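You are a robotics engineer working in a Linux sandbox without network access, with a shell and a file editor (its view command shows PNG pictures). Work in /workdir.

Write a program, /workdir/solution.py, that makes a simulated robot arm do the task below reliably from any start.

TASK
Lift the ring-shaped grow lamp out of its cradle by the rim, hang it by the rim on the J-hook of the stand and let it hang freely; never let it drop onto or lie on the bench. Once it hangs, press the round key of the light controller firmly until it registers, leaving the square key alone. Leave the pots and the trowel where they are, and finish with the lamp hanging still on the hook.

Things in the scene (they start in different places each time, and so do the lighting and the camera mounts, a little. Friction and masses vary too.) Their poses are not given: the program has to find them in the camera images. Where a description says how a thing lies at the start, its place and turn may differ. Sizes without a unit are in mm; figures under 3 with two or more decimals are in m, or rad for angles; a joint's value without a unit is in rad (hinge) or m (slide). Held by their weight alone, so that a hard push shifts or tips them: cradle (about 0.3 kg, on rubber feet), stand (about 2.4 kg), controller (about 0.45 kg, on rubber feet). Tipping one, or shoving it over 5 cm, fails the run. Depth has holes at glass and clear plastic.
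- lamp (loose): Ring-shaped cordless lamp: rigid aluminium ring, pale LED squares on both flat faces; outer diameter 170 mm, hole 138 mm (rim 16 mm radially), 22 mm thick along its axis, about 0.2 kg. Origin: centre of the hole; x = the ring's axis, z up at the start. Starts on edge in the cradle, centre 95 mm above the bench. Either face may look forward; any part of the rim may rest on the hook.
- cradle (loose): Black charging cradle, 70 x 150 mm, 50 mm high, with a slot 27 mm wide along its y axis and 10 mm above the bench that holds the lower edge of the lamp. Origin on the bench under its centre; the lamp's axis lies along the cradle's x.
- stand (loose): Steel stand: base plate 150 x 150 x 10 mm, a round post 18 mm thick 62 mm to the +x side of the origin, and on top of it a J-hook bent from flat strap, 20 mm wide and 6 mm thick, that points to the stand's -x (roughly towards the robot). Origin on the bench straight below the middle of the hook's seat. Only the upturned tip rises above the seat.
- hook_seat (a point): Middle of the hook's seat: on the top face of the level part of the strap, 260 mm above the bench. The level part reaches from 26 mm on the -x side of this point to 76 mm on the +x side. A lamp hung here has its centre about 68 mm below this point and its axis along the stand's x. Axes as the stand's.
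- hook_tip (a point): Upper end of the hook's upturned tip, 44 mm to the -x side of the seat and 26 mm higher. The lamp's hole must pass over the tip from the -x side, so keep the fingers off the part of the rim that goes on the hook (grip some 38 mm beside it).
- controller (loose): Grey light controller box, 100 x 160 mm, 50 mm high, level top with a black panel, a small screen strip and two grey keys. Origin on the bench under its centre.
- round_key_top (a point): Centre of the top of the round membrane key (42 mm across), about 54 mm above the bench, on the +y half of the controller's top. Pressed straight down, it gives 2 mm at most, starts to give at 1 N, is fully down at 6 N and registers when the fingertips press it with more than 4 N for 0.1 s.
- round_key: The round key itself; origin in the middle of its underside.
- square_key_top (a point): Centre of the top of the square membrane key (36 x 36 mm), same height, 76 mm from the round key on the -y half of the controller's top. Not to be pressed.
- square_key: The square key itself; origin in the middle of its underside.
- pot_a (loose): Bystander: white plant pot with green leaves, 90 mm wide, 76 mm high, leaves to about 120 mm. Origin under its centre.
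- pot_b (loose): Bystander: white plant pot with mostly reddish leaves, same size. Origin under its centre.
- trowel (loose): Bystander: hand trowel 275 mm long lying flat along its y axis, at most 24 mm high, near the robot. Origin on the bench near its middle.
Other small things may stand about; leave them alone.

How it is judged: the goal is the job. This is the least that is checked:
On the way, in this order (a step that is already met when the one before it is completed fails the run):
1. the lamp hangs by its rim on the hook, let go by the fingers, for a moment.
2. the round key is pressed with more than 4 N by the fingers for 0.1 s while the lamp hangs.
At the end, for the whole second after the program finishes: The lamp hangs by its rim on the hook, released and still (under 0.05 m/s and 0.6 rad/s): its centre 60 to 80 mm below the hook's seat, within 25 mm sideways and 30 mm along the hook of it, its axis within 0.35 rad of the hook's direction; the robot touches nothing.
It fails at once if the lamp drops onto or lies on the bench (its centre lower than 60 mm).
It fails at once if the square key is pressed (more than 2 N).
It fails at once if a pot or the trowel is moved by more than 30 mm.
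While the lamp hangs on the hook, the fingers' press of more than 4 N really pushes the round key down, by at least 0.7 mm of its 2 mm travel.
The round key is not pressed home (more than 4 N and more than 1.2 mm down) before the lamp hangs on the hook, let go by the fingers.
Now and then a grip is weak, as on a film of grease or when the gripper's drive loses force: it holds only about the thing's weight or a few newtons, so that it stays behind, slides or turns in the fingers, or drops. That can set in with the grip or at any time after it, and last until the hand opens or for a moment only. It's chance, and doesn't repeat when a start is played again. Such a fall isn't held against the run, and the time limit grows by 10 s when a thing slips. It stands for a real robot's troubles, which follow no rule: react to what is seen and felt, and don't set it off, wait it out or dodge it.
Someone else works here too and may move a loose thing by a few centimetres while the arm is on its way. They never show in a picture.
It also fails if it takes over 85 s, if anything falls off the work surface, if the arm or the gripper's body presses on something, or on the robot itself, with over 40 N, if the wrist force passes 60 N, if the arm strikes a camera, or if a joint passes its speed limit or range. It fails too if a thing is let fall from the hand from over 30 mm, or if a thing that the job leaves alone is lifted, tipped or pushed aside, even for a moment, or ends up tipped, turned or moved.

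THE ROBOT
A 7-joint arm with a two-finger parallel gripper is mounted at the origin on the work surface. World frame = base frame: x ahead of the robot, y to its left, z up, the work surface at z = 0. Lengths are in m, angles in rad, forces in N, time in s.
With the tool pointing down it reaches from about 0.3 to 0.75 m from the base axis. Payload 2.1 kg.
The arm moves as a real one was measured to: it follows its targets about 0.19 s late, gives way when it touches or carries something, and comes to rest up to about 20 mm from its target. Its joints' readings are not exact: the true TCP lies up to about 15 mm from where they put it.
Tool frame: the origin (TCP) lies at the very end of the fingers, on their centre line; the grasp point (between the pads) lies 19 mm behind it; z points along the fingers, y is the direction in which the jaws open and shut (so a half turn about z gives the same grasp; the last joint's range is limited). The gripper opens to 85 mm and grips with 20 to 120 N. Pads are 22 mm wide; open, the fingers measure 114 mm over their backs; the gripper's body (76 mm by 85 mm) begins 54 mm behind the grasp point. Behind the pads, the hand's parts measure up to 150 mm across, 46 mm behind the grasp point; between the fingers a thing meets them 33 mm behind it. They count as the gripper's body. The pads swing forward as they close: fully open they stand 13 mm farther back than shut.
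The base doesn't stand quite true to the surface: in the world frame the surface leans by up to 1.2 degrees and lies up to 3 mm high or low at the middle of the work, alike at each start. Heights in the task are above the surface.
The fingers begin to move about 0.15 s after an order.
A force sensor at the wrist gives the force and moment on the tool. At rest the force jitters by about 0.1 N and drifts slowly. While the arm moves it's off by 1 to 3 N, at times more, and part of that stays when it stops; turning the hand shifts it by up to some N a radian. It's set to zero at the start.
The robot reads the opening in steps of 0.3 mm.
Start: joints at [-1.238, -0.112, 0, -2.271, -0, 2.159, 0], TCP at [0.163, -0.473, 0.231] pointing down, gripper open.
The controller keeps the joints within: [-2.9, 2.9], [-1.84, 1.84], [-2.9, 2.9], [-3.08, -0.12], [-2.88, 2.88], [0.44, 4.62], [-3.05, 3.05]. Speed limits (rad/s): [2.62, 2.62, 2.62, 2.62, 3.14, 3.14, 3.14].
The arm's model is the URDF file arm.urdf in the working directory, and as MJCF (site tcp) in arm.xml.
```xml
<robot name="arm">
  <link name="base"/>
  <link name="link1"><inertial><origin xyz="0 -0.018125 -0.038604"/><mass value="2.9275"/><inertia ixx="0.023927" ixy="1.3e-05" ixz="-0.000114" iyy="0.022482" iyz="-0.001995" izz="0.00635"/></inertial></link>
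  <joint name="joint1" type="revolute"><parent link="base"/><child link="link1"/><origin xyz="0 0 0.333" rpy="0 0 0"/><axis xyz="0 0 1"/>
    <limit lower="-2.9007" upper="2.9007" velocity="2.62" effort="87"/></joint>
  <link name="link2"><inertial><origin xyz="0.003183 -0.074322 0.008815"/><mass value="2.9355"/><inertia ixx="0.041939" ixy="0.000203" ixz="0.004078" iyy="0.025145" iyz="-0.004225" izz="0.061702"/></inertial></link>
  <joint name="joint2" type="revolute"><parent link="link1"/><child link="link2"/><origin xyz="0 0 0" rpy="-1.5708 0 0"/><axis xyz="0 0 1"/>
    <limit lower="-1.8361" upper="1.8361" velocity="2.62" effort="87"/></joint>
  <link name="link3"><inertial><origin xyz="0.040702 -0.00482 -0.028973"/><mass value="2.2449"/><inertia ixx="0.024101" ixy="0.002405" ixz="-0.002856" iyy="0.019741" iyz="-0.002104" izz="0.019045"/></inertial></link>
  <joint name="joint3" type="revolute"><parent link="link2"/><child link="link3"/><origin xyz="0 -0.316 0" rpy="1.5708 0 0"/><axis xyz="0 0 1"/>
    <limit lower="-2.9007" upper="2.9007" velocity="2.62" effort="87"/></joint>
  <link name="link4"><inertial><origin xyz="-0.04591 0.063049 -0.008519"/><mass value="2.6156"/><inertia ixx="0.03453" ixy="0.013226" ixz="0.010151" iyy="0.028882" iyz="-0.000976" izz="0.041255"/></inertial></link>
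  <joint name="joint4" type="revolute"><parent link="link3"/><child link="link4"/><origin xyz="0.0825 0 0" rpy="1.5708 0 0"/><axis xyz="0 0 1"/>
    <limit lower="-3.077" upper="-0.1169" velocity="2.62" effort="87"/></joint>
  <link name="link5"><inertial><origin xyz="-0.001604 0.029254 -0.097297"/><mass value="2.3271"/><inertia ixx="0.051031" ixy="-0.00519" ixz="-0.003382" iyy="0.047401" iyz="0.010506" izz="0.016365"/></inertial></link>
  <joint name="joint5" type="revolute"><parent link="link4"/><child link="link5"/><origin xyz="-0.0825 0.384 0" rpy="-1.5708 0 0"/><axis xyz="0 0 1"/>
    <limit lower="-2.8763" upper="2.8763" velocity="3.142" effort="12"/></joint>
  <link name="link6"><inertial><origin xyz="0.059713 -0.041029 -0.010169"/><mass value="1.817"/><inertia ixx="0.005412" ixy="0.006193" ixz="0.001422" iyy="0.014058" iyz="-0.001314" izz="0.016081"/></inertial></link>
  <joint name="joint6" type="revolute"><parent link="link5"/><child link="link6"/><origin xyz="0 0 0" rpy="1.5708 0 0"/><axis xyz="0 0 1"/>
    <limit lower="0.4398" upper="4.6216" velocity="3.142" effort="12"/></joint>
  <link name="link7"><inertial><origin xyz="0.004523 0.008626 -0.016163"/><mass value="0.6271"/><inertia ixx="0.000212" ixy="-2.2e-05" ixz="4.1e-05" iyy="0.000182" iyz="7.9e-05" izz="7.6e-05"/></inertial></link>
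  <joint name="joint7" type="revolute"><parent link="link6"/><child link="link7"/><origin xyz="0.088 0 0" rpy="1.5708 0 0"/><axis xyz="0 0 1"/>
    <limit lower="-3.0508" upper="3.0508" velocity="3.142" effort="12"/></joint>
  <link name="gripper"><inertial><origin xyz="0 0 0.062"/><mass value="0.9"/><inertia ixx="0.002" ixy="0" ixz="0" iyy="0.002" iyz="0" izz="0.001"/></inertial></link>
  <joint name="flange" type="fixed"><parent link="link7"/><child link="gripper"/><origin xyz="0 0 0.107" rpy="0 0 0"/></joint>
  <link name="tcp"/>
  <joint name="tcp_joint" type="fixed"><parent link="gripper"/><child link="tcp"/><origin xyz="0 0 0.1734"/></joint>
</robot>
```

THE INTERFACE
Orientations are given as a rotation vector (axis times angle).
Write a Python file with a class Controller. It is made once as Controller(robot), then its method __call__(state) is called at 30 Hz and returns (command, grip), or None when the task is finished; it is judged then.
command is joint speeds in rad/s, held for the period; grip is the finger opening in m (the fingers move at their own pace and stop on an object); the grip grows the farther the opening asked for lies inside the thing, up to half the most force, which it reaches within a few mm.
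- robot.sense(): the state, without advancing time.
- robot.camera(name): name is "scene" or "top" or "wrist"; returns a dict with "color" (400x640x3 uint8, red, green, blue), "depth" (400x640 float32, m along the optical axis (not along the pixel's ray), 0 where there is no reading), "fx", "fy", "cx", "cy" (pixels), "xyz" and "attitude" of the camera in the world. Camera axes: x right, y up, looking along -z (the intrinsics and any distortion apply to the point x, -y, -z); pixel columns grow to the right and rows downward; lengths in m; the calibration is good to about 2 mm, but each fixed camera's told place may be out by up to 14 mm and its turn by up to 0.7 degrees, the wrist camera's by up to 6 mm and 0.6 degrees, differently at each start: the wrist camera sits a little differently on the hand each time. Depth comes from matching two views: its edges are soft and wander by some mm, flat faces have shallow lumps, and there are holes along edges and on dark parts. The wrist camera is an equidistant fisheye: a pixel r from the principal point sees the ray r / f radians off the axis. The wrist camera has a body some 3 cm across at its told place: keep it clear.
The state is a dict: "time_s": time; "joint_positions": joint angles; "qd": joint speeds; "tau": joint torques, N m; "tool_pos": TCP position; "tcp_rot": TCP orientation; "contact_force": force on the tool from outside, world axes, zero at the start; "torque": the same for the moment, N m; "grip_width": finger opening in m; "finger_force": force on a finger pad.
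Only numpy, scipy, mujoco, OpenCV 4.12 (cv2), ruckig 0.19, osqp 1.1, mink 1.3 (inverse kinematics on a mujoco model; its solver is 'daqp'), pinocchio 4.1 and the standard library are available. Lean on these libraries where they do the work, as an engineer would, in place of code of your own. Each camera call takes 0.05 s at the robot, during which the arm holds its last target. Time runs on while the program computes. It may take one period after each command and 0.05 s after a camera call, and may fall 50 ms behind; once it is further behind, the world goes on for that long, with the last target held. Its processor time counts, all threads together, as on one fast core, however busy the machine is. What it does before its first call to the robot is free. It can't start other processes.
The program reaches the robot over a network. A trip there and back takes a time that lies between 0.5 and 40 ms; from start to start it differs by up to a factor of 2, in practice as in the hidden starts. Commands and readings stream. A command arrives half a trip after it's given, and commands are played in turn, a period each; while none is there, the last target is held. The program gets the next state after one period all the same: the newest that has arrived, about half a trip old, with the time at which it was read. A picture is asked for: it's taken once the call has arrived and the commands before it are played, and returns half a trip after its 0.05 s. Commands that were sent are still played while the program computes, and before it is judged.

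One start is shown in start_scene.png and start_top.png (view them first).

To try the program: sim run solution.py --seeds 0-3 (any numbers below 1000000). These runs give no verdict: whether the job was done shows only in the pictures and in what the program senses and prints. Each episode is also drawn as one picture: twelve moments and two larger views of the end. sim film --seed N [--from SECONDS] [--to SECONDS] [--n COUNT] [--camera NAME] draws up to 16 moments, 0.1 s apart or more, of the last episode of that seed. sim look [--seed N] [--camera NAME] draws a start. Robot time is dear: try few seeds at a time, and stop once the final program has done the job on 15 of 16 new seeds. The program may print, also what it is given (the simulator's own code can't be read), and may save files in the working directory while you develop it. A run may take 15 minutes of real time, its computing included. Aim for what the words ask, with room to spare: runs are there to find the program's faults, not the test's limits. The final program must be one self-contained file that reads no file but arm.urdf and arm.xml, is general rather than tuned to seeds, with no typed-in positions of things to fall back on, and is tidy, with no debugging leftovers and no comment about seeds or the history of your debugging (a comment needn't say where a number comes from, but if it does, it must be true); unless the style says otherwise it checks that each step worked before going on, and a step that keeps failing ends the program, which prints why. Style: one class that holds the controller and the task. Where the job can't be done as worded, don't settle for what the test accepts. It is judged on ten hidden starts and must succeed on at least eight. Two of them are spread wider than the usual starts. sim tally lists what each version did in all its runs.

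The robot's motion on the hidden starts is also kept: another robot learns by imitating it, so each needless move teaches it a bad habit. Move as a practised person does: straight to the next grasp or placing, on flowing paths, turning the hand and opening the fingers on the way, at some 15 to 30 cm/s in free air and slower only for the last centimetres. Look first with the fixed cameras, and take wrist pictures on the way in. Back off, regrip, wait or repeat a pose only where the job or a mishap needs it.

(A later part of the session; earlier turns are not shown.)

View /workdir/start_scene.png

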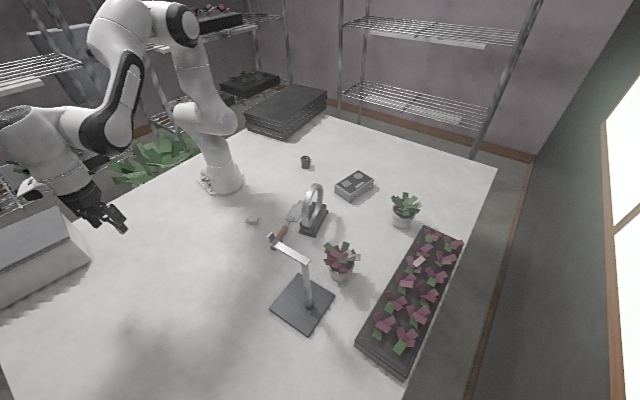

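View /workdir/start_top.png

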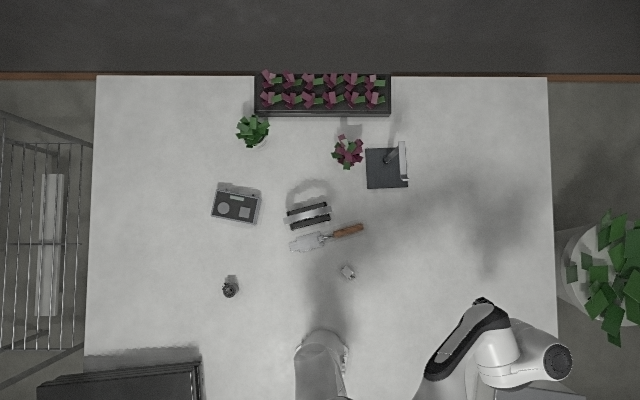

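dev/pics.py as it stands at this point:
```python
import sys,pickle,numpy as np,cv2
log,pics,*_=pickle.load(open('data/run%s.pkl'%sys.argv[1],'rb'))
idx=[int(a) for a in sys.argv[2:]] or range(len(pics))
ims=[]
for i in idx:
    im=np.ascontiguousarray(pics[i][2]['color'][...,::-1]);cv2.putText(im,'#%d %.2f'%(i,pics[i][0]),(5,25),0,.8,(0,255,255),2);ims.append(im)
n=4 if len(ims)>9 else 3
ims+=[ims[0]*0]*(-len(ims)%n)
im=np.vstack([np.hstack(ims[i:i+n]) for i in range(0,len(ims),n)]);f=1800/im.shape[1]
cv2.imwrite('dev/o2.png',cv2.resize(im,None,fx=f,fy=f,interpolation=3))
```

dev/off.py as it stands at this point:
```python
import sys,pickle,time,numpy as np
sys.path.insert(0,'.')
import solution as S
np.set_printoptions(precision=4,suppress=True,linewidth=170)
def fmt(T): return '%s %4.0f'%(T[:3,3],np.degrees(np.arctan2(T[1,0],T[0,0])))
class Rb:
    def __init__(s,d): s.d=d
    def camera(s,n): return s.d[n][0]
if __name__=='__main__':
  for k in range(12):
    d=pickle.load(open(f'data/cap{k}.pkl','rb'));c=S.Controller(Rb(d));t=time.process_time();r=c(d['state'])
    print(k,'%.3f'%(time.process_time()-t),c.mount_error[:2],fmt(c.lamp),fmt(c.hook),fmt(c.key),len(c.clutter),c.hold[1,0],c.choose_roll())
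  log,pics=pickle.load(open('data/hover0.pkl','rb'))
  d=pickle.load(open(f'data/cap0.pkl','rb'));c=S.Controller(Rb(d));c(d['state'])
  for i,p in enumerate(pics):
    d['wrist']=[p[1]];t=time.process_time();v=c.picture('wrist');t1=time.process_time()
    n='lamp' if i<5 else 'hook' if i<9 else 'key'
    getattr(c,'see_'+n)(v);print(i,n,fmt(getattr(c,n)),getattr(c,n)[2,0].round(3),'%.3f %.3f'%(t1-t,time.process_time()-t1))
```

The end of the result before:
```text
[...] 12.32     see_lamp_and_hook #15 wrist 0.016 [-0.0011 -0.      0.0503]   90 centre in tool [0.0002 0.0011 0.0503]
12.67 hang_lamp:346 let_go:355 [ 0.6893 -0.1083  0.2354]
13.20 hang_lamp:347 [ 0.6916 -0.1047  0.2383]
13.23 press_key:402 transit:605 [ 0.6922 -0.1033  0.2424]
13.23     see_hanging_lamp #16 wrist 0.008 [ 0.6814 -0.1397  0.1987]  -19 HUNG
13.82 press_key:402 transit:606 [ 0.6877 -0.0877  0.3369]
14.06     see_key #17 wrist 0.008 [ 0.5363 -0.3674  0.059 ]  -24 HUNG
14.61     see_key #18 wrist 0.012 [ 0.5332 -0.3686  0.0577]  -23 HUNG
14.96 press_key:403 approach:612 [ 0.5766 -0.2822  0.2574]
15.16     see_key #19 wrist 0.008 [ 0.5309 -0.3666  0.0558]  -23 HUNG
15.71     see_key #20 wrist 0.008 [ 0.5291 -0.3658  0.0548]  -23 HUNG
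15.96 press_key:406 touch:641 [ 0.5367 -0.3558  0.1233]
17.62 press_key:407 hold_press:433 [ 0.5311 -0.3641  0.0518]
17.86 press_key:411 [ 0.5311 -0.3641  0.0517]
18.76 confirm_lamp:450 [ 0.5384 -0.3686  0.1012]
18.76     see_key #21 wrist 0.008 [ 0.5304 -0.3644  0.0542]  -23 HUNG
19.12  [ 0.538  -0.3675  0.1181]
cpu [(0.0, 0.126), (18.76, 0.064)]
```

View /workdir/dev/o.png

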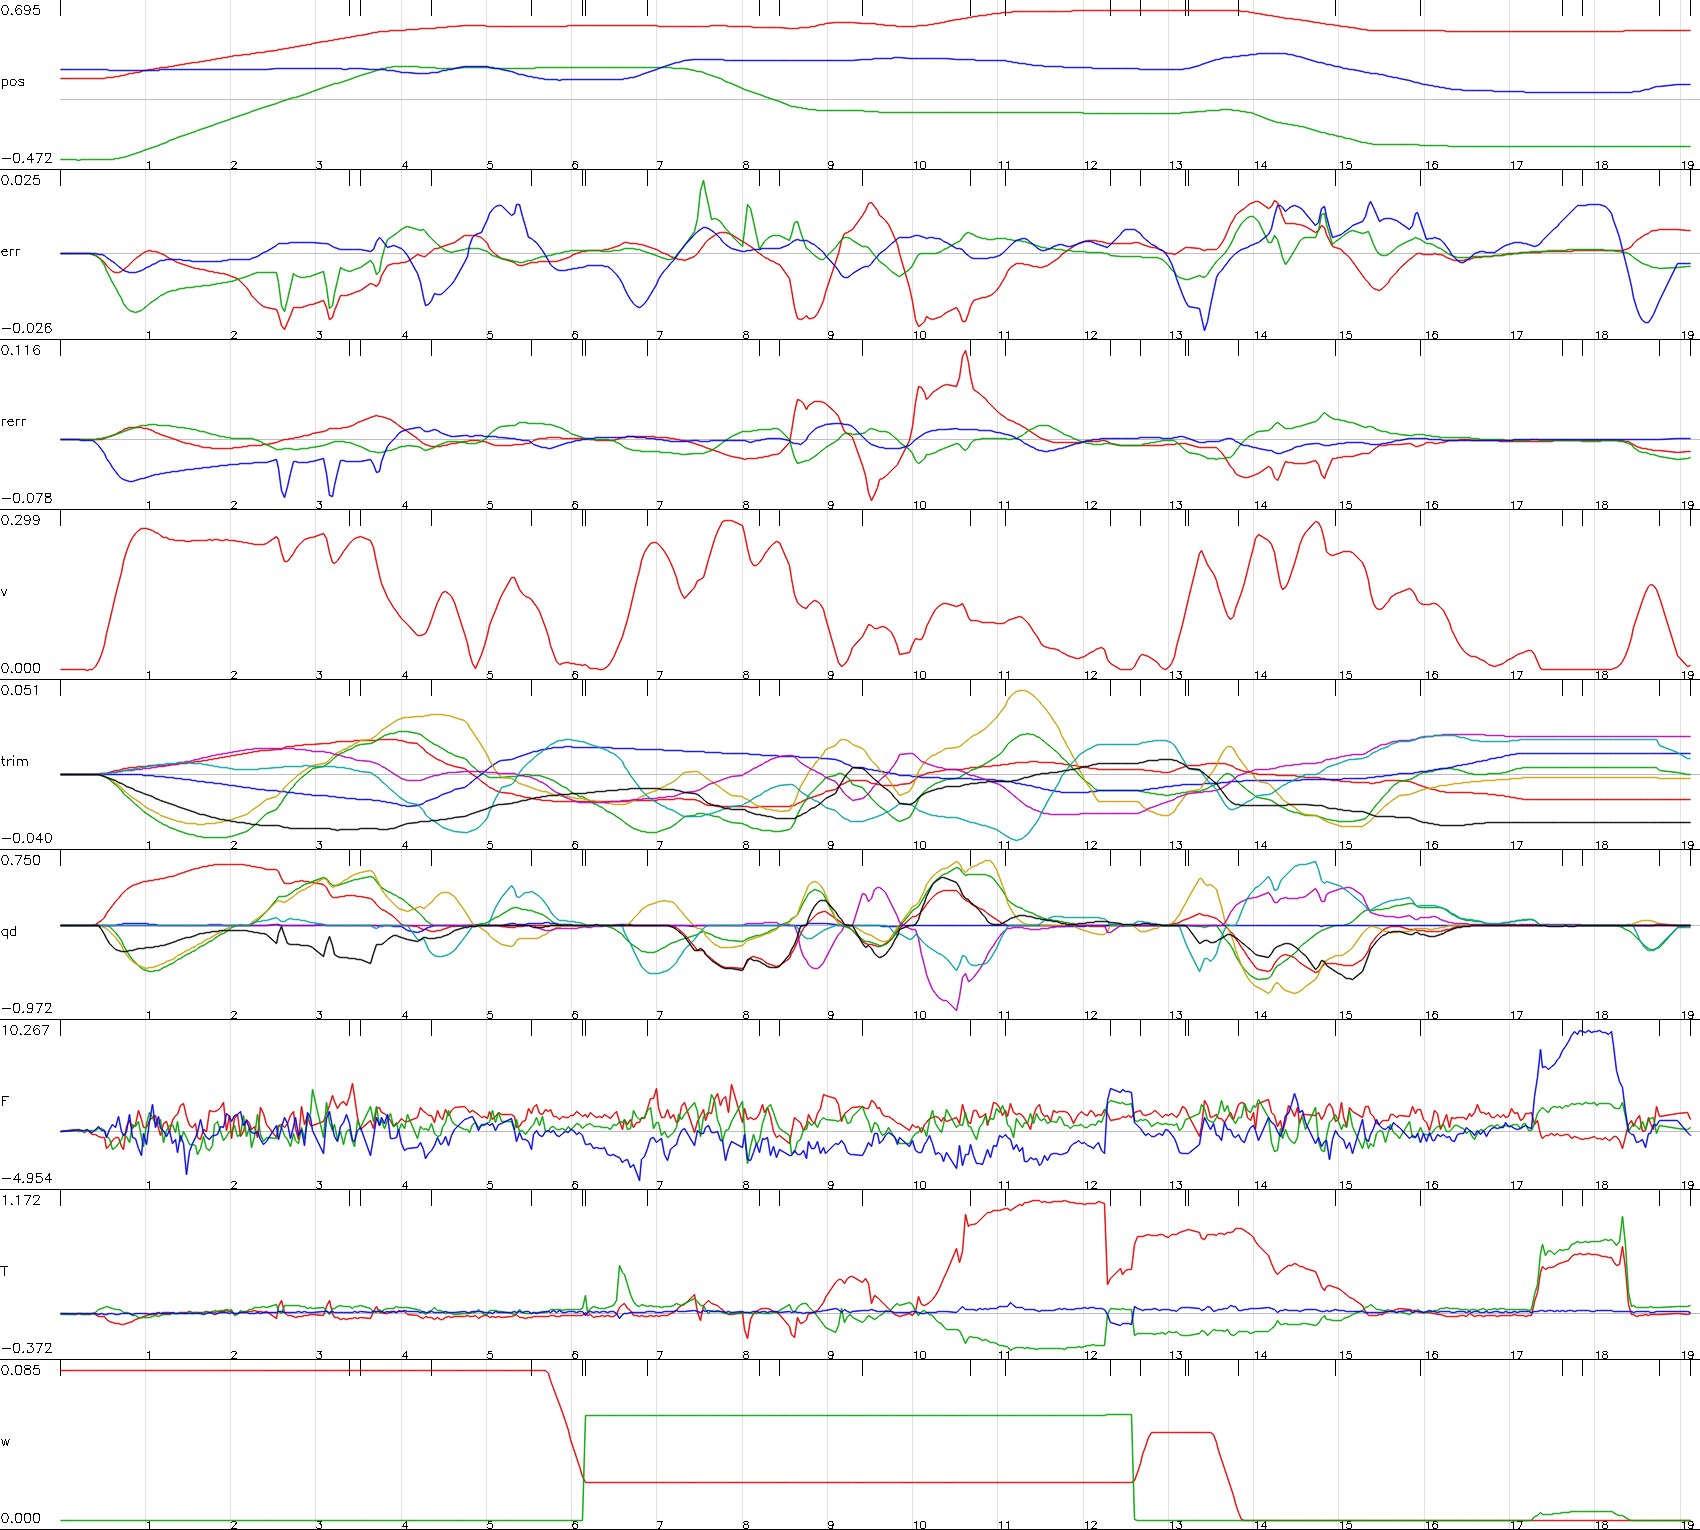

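```bash
cd /workdir; python dev/pics.py 2 3 4 7 9 10 14 15 16 20 21 22 23; for i in 1 3 4; do python dev/an.py $i | grep -v "see_lamp_and"; done
```

View /workdir/dev/o2.png

```text
0.00 pick_lamp:279 transit:606 [ 0.1631 -0.4719  0.2295]
0.00     see_hook #1 top 0.004 [ 0.5826 -0.3248  0.2623]  -17
0.00     see_lamp #1 top 0.012 [ 0.5964 -0.0644  0.098 ]   11
0.00     see_key #1 top 0.004 [0.5107 0.2516 0.0587]    7
1.44     see_lamp #2 wrist 0.000 [ 0.5964 -0.0644  0.098 ]   11
1.99     see_lamp #3 wrist 0.012 [ 0.5964 -0.0644  0.098 ]   11
2.41 pick_lamp:280 approach:612 [ 0.4942 -0.1485  0.2492]
2.54     see_lamp #4 wrist 0.008 [ 0.6021 -0.0699  0.0987]    8
3.09     see_lamp #5 wrist 0.004 [ 0.5999 -0.0674  0.0989]    9
3.41 pick_lamp:283 close_on_rim:295 [ 0.5947 -0.0715  0.1754]
4.01 pick_lamp:283 close_on_rim:297 [ 0.6037 -0.0661  0.149 ]
4.04 pick_lamp:288 [ 0.6038 -0.0663  0.1492]
4.78 hang_lamp:316 transit:605 [ 0.5966 -0.0669  0.2018]
4.81     see_hook #6 wrist 0.000 [ 0.5826 -0.3248  0.2623]  -17 lamp in hook [-0.0641  0.2516 -0.0947]
5.36 hang_lamp:316 transit:606 [ 0.5741 -0.0858  0.3047]
5.36     see_hook #7 wrist 0.000 [ 0.5826 -0.3248  0.2623]  -17 lamp in hook [-0.0814  0.2203 -0.0061]
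5.78 hang_lamp:318 approach:612 [ 0.5223 -0.1751  0.3109]
5.91 hang_lamp:318 approach:618 [ 0.5072 -0.2064  0.3125]
5.91     see_hook #8 wrist 0.004 [ 0.5668 -0.3098  0.264 ]  -20 lamp in hook [-0.0943  0.0688  0.001 ]
6.46     see_hook #9 wrist 0.004 [ 0.5682 -0.3111  0.2635]  -20 lamp in hook [-0.0853 -0.0099  0.0042]
6.67 hang_lamp:318 approach:612 [ 0.489  -0.2866  0.3154]
7.01     see_hook #10 wrist 0.004 [ 0.5657 -0.3111  0.2631]  -20 lamp in hook [-0.1013 -0.0092  0.0066]
7.56     see_hook #11 wrist 0.004 [ 0.5682 -0.3079  0.2649]  -19 lamp in hook [-0.0722 -0.0003  0.0017]
7.80 hang_lamp:331 [ 0.533  -0.2692  0.3059]
8.20 hang_lamp:332 touch:641 [ 0.5731 -0.2709  0.2973]
9.47 hang_lamp:346 let_go:352 [ 0.5855 -0.2809  0.2349]
9.47     see_hook #12 wrist 0.006 [ 0.5712 -0.3003  0.2637]  -19 lamp in hook [ 0.0026 -0.0093 -0.0672]
9.82 hang_lamp:346 let_go:355 [ 0.5855 -0.2818  0.2341]
10.35 hang_lamp:347 [ 0.5878 -0.2775  0.2349]
10.38 press_key:402 transit:606 [ 0.589  -0.2764  0.2382]
10.38     see_hanging_lamp #13 wrist 0.012 [ 0.5735 -0.3111  0.1967]  -19 HUNG
11.56     see_key #14 wrist 0.008 [0.5107 0.2516 0.0587]    7 HUNG
12.11     see_key #15 wrist 0.004 [0.5107 0.2516 0.0587]    7 HUNG
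12.52 press_key:403 approach:612 [0.5244 0.1438 0.2227]
12.65     see_key #16 wrist 0.008 [0.5107 0.2516 0.0587]    7 HUNG
13.20     see_key #17 wrist 0.012 [0.523  0.2555 0.0604]    5 HUNG
13.38 press_key:406 touch:641 [0.5099 0.256  0.1278]
14.74 press_key:407 hold_press:433 [0.5243 0.2546 0.0572]
15.21 press_key:411 [0.5242 0.2546 0.0572]
16.07 confirm_lamp:450 [0.5357 0.26   0.108 ]
16.07     see_key #18 wrist 0.016 [0.5208 0.2574 0.0598]    5 HUNG
16.87  [0.5308 0.2574 0.1227]
cpu [(0.0, 0.134), (16.07, 0.107), (16.27, 0.061)]
0.00 pick_lamp:279 transit:606 [ 0.1631 -0.4719  0.2295]
0.00     see_hook #1 top 0.004 [ 0.5498 -0.2656  0.2445]   -5
0.00     see_lamp #1 top 0.008 [0.6037 0.1091 0.0886]   11
0.00     see_key #1 top 0.008 [0.5187 0.4144 0.0534]  -19
1.98     see_lamp #2 wrist 0.001 [0.6037 0.1091 0.0886]   11
2.52     see_lamp #3 wrist 0.000 [0.6037 0.1091 0.0886]   11
2.96 pick_lamp:280 approach:612 [0.521  0.0115 0.2429]
3.06 pick_lamp:280 approach:618 [0.5362 0.0314 0.2436]
3.06     see_lamp #4 wrist 0.012 [0.6227 0.077  0.0999]    9
3.53     see_lamp #5 wrist 0.004 [0.6203 0.0789 0.1002]    9
3.68 pick_lamp:280 approach:612 [0.5939 0.1013 0.2242]
4.08     see_lamp #6 wrist 0.006 [0.6221 0.0798 0.0996]    8
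4.53     see_lamp #7 wrist 0.008 [0.6207 0.0801 0.0995]   10
4.84 pick_lamp:283 close_on_rim:295 [0.6166 0.0799 0.1718]
5.44 pick_lamp:283 close_on_rim:297 [0.62   0.0807 0.1509]
5.47 pick_lamp:288 [0.6204 0.0808 0.1512]
6.21 hang_lamp:316 transit:605 [0.622  0.0807 0.2032]
6.61     see_hook #8 wrist 0.004 [ 0.5498 -0.2656  0.2445]   -5 lamp in hook [ 0.0344  0.3451 -0.0072]
7.15     see_hook #9 wrist 0.004 [ 0.5498 -0.2656  0.2445]   -5 lamp in hook [-0.0313  0.236   0.0034]
7.56 hang_lamp:316 transit:606 [ 0.4757 -0.1052  0.3051]
7.69 hang_lamp:318 approach:612 [ 0.4551 -0.1322  0.3046]
7.69     see_hook #10 wrist 0.004 [ 0.5498 -0.2656  0.2445]   -5 lamp in hook [-0.1095  0.121   0.0058]
8.24 hang_lamp:318 approach:618 [ 0.4142 -0.2344  0.303 ]
8.24     see_hook #11 wrist 0.007 [ 0.5515 -0.2999  0.2629]   -7 lamp in hook [-0.1407  0.0448 -0.0097]
8.79     see_hook #12 wrist 0.004 [ 0.5576 -0.295   0.2647]   -6 lamp in hook [-0.0823  0.0218 -0.015 ]
9.33     see_hook #13 wrist 0.004 [ 0.5597 -0.2967  0.2646]   -7 lamp in hook [-0.0953 -0.0008 -0.0033]
9.57 hang_lamp:318 approach:612 [ 0.4515 -0.2795  0.3118]
9.88     see_hook #14 wrist 0.004 [ 0.5535 -0.301   0.2622]   -7 lamp in hook [-0.1135 -0.0029  0.0088]
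10.42     see_hook #15 wrist 0.004 [ 0.5567 -0.2983  0.2633]   -6 lamp in hook [-0.0747  0.0075 -0.0007]
10.73     see_hook #16 wrist 0.000 [ 0.5567 -0.2983  0.2633]   -6 lamp in hook [-0.0446  0.0044 -0.0021]
10.85 hang_lamp:331 [ 0.5245 -0.2655  0.3062]
11.22 hang_lamp:332 touch:641 [ 0.5589 -0.2594  0.295 ]
12.45 hang_lamp:346 let_go:352 [ 0.5602 -0.2656  0.2346]
12.45     see_hook #17 wrist 0.004 [ 0.5583 -0.2893  0.2626]   -6 lamp in hook [-0.0041 -0.0092 -0.0676]
12.79 hang_lamp:346 let_go:355 [ 0.5603 -0.266   0.2341]
13.32 hang_lamp:347 [ 0.5645 -0.2592  0.2389]
13.36 press_key:402 transit:606 [ 0.5654 -0.258   0.2424]
13.36     see_hanging_lamp #18 wrist 0.012 [ 0.5558 -0.2986  0.1948]   -6 HUNG
15.07     see_key #19 wrist 0.004 [0.5187 0.4144 0.0534]  -19 HUNG
15.61     see_key #20 wrist 0.004 [0.5187 0.4144 0.0534]  -19 HUNG
15.99 press_key:403 approach:612 [0.5197 0.296  0.2116]
16.16 press_key:403 approach:618 [0.518  0.3373 0.202 ]
16.16     see_key #21 wrist 0.008 [0.5434 0.389  0.0624]  -21 HUNG
16.71     see_key #22 wrist 0.012 [0.5404 0.3923 0.0626]  -21 HUNG
16.85 press_key:403 approach:612 [0.5281 0.4149 0.1417]
17.25     see_key #23 wrist 0.004 [0.5417 0.3904 0.0619]  -21 HUNG
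17.66     see_key #24 wrist 0.008 [0.5417 0.3904 0.062 ]  -21 HUNG
17.81 press_key:406 touch:641 [0.5312 0.3893 0.1355]
19.14 press_key:407 hold_press:433 [0.5416 0.3912 0.0592]
19.74 press_key:411 [0.5417 0.3912 0.0591]
20.64 confirm_lamp:450 [0.5524 0.3988 0.1129]
20.64     see_key #25 wrist 0.008 [0.5406 0.393  0.0614]  -21 HUNG
20.97  [0.5514 0.398  0.1271]
cpu [(0.0, 0.125), (20.64, 0.066)]
0.00 pick_lamp:279 transit:606 [ 0.1631 -0.4719  0.2295]
0.00     see_hook #1 top 0.004 [0.6466 0.1111 0.2691]  -25
0.00     see_lamp #1 top 0.008 [0.5399 0.2777 0.1066]  -25
0.00     see_key #1 top 0.004 [ 0.583  -0.2376  0.0606]    7
2.45     see_lamp #2 wrist 0.000 [0.5399 0.2777 0.1066]  -25
3.00     see_lamp #3 wrist 0.004 [0.5399 0.2777 0.1066]  -25
3.42 pick_lamp:280 approach:612 [0.4726 0.1645 0.2563]
3.55     see_lamp #4 wrist 0.008 [0.5398 0.2665 0.1005]  -27
4.10     see_lamp #5 wrist 0.008 [0.5382 0.2681 0.1008]  -25
4.47 pick_lamp:283 close_on_rim:295 [0.5362 0.2709 0.1728]
5.08 pick_lamp:283 close_on_rim:297 [0.5403 0.2718 0.1509]
5.11 pick_lamp:288 [0.5403 0.2716 0.1513]
5.84 hang_lamp:316 transit:606 [0.5352 0.2672 0.2046]
5.88     see_hook #6 wrist 0.004 [0.6466 0.1111 0.2691]  -25 lamp in hook [-0.1668  0.0902 -0.0997]
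6.36 hang_lamp:318 approach:612 [0.5325 0.2539 0.3026]
6.42     see_hook #7 wrist 0.004 [0.6349 0.0968 0.2681]  -25 lamp in hook [-0.1499  0.0843 -0.0076]
6.97     see_hook #8 wrist 0.004 [0.6396 0.0929 0.266 ]  -25 lamp in hook [-0.0962  0.0282  0.0005]
7.39 hang_lamp:318 approach:618 [0.583  0.1171 0.3112]
7.39     see_hook #9 wrist 0.004 [0.6384 0.0918 0.2633]  -25 lamp in hook [-0.0597  0.017   0.0021]
7.94     see_hook #10 wrist 0.004 [0.6384 0.0918 0.2633]  -25 lamp in hook [-0.0225 -0.009   0.003 ]
8.49     see_hook #11 wrist 0.004 [0.6368 0.0918 0.2629]  -24 lamp in hook [-0.0637  0.0081  0.0025]
8.74 hang_lamp:318 approach:612 [0.5608 0.1256 0.3176]
9.04     see_hook #12 wrist 0.004 [0.6369 0.0933 0.2664]  -25 lamp in hook [-0.1141  0.0039  0.0052]
9.59     see_hook #13 wrist 0.004 [0.6403 0.0916 0.265 ]  -24 lamp in hook [-0.0745 -0.0076  0.0033]
9.91 hang_lamp:331 [0.5861 0.0833 0.3114]
9.91     see_hook #14 wrist 0.004 [0.6403 0.0916 0.265 ]  -24 lamp in hook [-0.0445 -0.0085  0.0016]
10.32 hang_lamp:332 touch:641 [0.6168 0.0546 0.2978]
11.96 hang_lamp:346 let_go:352 [0.6279 0.0634 0.231 ]
11.96     see_hook #15 wrist 0.004 [0.6403 0.0916 0.265 ]  -24 lamp in hook [-0.0016  0.0019 -0.0722]
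12.31 hang_lamp:346 let_go:355 [0.6291 0.0639 0.2286]
12.84 hang_lamp:347 [0.6293 0.0546 0.2259]
12.88 press_key:402 transit:606 [0.6295 0.053  0.229 ]
12.88     see_hanging_lamp #16 wrist 0.008 [0.6401 0.0939 0.1928]  -24 HUNG
13.43     see_key #17 wrist 0.004 [ 0.583  -0.2376  0.0606]    7 HUNG
13.97     see_key #18 wrist 0.004 [ 0.583  -0.2376  0.0606]    7 HUNG
14.18 press_key:403 approach:612 [ 0.5855 -0.1401  0.2507]
14.52 press_key:403 approach:618 [ 0.5831 -0.2057  0.2093]
14.52     see_key #19 wrist 0.008 [ 0.5712 -0.2557  0.056 ]    3 HUNG
15.00     see_key #20 wrist 0.008 [ 0.5731 -0.2536  0.0557]    3 HUNG
15.18 press_key:403 approach:612 [ 0.5832 -0.246   0.1443]
15.55     see_key #21 wrist 0.008 [ 0.5743 -0.2536  0.0557]    3 HUNG
15.93     see_key #22 wrist 0.012 [ 0.5741 -0.2535  0.0555]    3 HUNG
16.05 press_key:406 touch:641 [ 0.5681 -0.2487  0.1394]
17.65 press_key:407 hold_press:433 [ 0.5738 -0.2528  0.0529]
17.88 press_key:411 [ 0.5738 -0.2528  0.0527]
18.78 confirm_lamp:450 [ 0.5841 -0.2576  0.1029]
18.78     see_key #23 wrist 0.012 [ 0.576  -0.2514  0.0554]    3 HUNG
19.13  [ 0.5832 -0.2573  0.1199]
cpu [(0.0, 0.123), (18.78, 0.093)]
```

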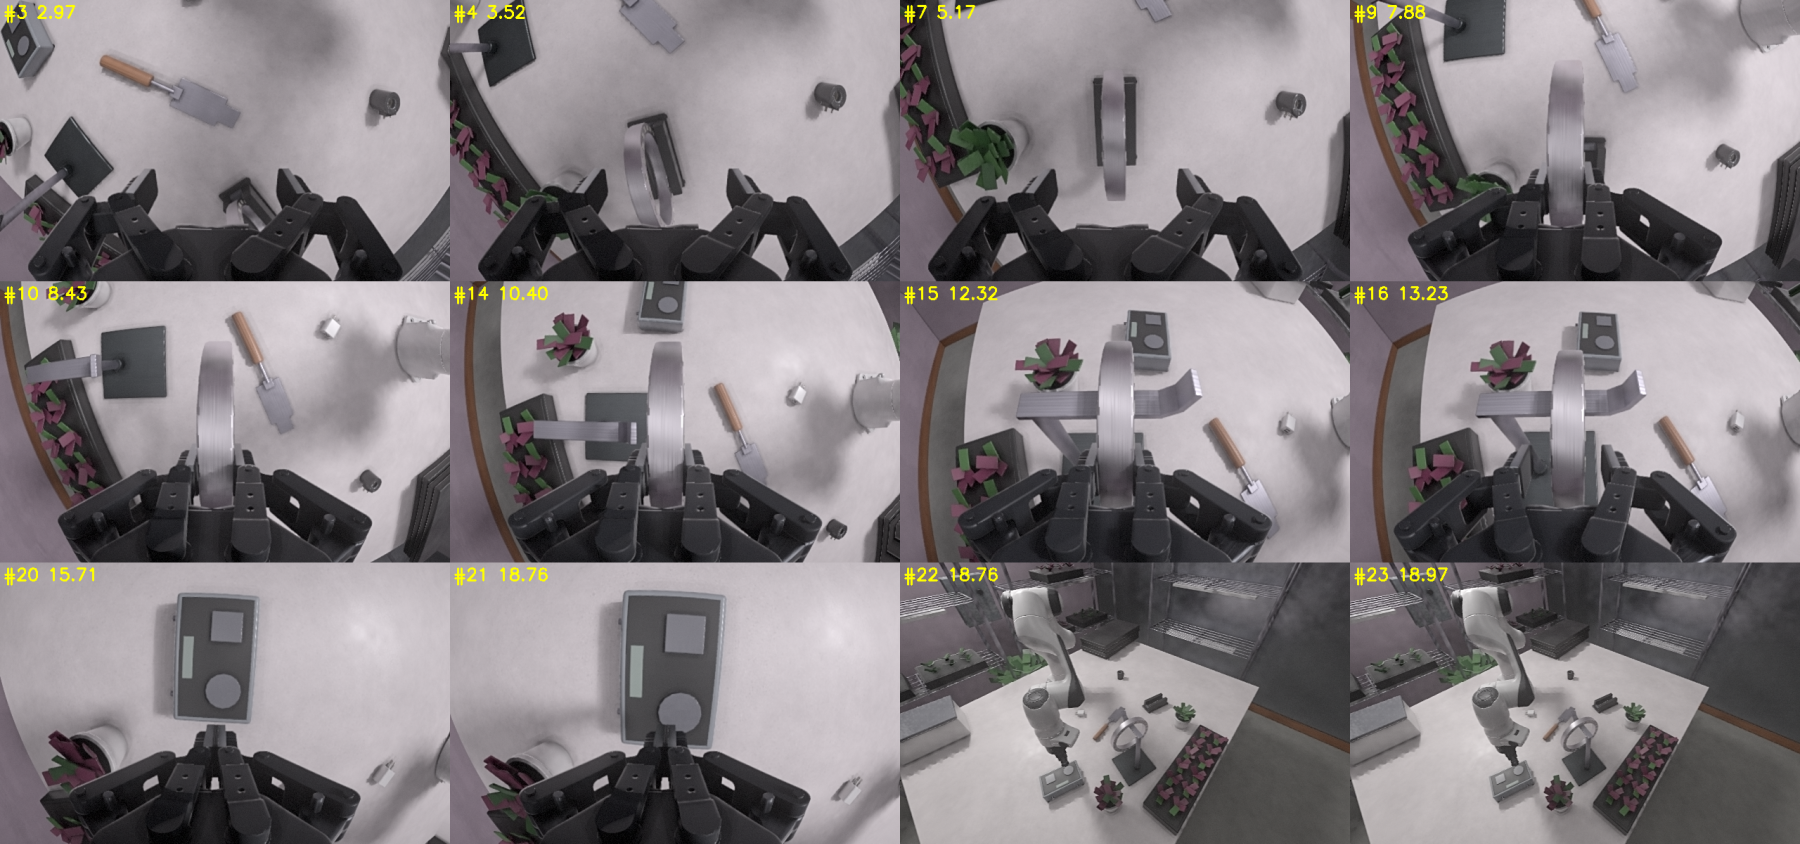

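```bash
cd /workdir; cat > dev/rep.py <<'E'
from off import *
import cv2
def load(k):
    log,pics,ev,mount,me=pickle.load(open('data/run%s.pkl'%k,'rb'))
    d={};c=S.Controller(Rb(d));c.mount=mount;c.mount_error=me;c.now=0
    def view(i):
        d[pics[i][1]]=[pics[i][2]];l=min(log,key=lambda l:abs(l['time_s']-pics[i][0]));c.tool=S.shift(*l['tool_pos'])@S.turn(*l['tcp_rot']);return c.picture(pics[i][1])
    return c,view,log,pics,ev
def sc(a,b,k=3000,W=600,H=450):
    im=np.full((H,W,3),255,np.uint8)
    for g in np.arange(-.1,.101,.01):
        cv2.line(im,(int(W/2+g*k),0),(int(W/2+g*k),H),(225 if abs(g)>1e-6 else 120,)*3);cv2.line(im,(0,int(H/3+g*k)),(W,int(H/3+g*k)),(225 if abs(g)>1e-6 else 120,)*3)
    x=(W/2+a*k).astype(int);y=(H/3-b*k).astype(int);m=(x>=0)&(x<W)&(y>=0)&(y<H);im[y[m],x[m]]=0;im[:,0]=im[0]=(0,0,255);return im
if __name__=='__main__':
  rows=[]
  for k,i in((2,15),(1,12),(4,15)):
    c,view,log,pics,ev=load(k);H=[e for e in ev if e[2]==i][-1][4]['hook'];r=[]
    for j in(i,i+1):
        v=view(j);P=S.local(H,v.points[v.valid]);P=P[np.linalg.norm(P,axis=1)<.12];r.append(sc(P[:,1],P[:,2]));print(v.up,H[:3,2])
    r.append(sc(P[:,0],P[:,1]));rows.append(np.hstack(r))
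  cv2.imwrite('dev/o.png',np.vstack(rows))
E
python dev/rep.py
```

View /workdir/dev/o.png

```text
[-0.0429  0.0183  0.9989] [-0.0429  0.0183  0.9989]
[-0.0441  0.0181  0.9989] [-0.0429  0.0183  0.9989]
[-0.0419  0.0178  0.999 ] [-0.0419  0.0178  0.999 ]
[-0.0426  0.0174  0.9989] [-0.0419  0.0178  0.999 ]
[ 0.0181 -0.0012  0.9998] [-0.0076  0.0013  1.    ]
[ 0.0179 -0.0025  0.9998] [-0.0076  0.0013  1.    ]
```

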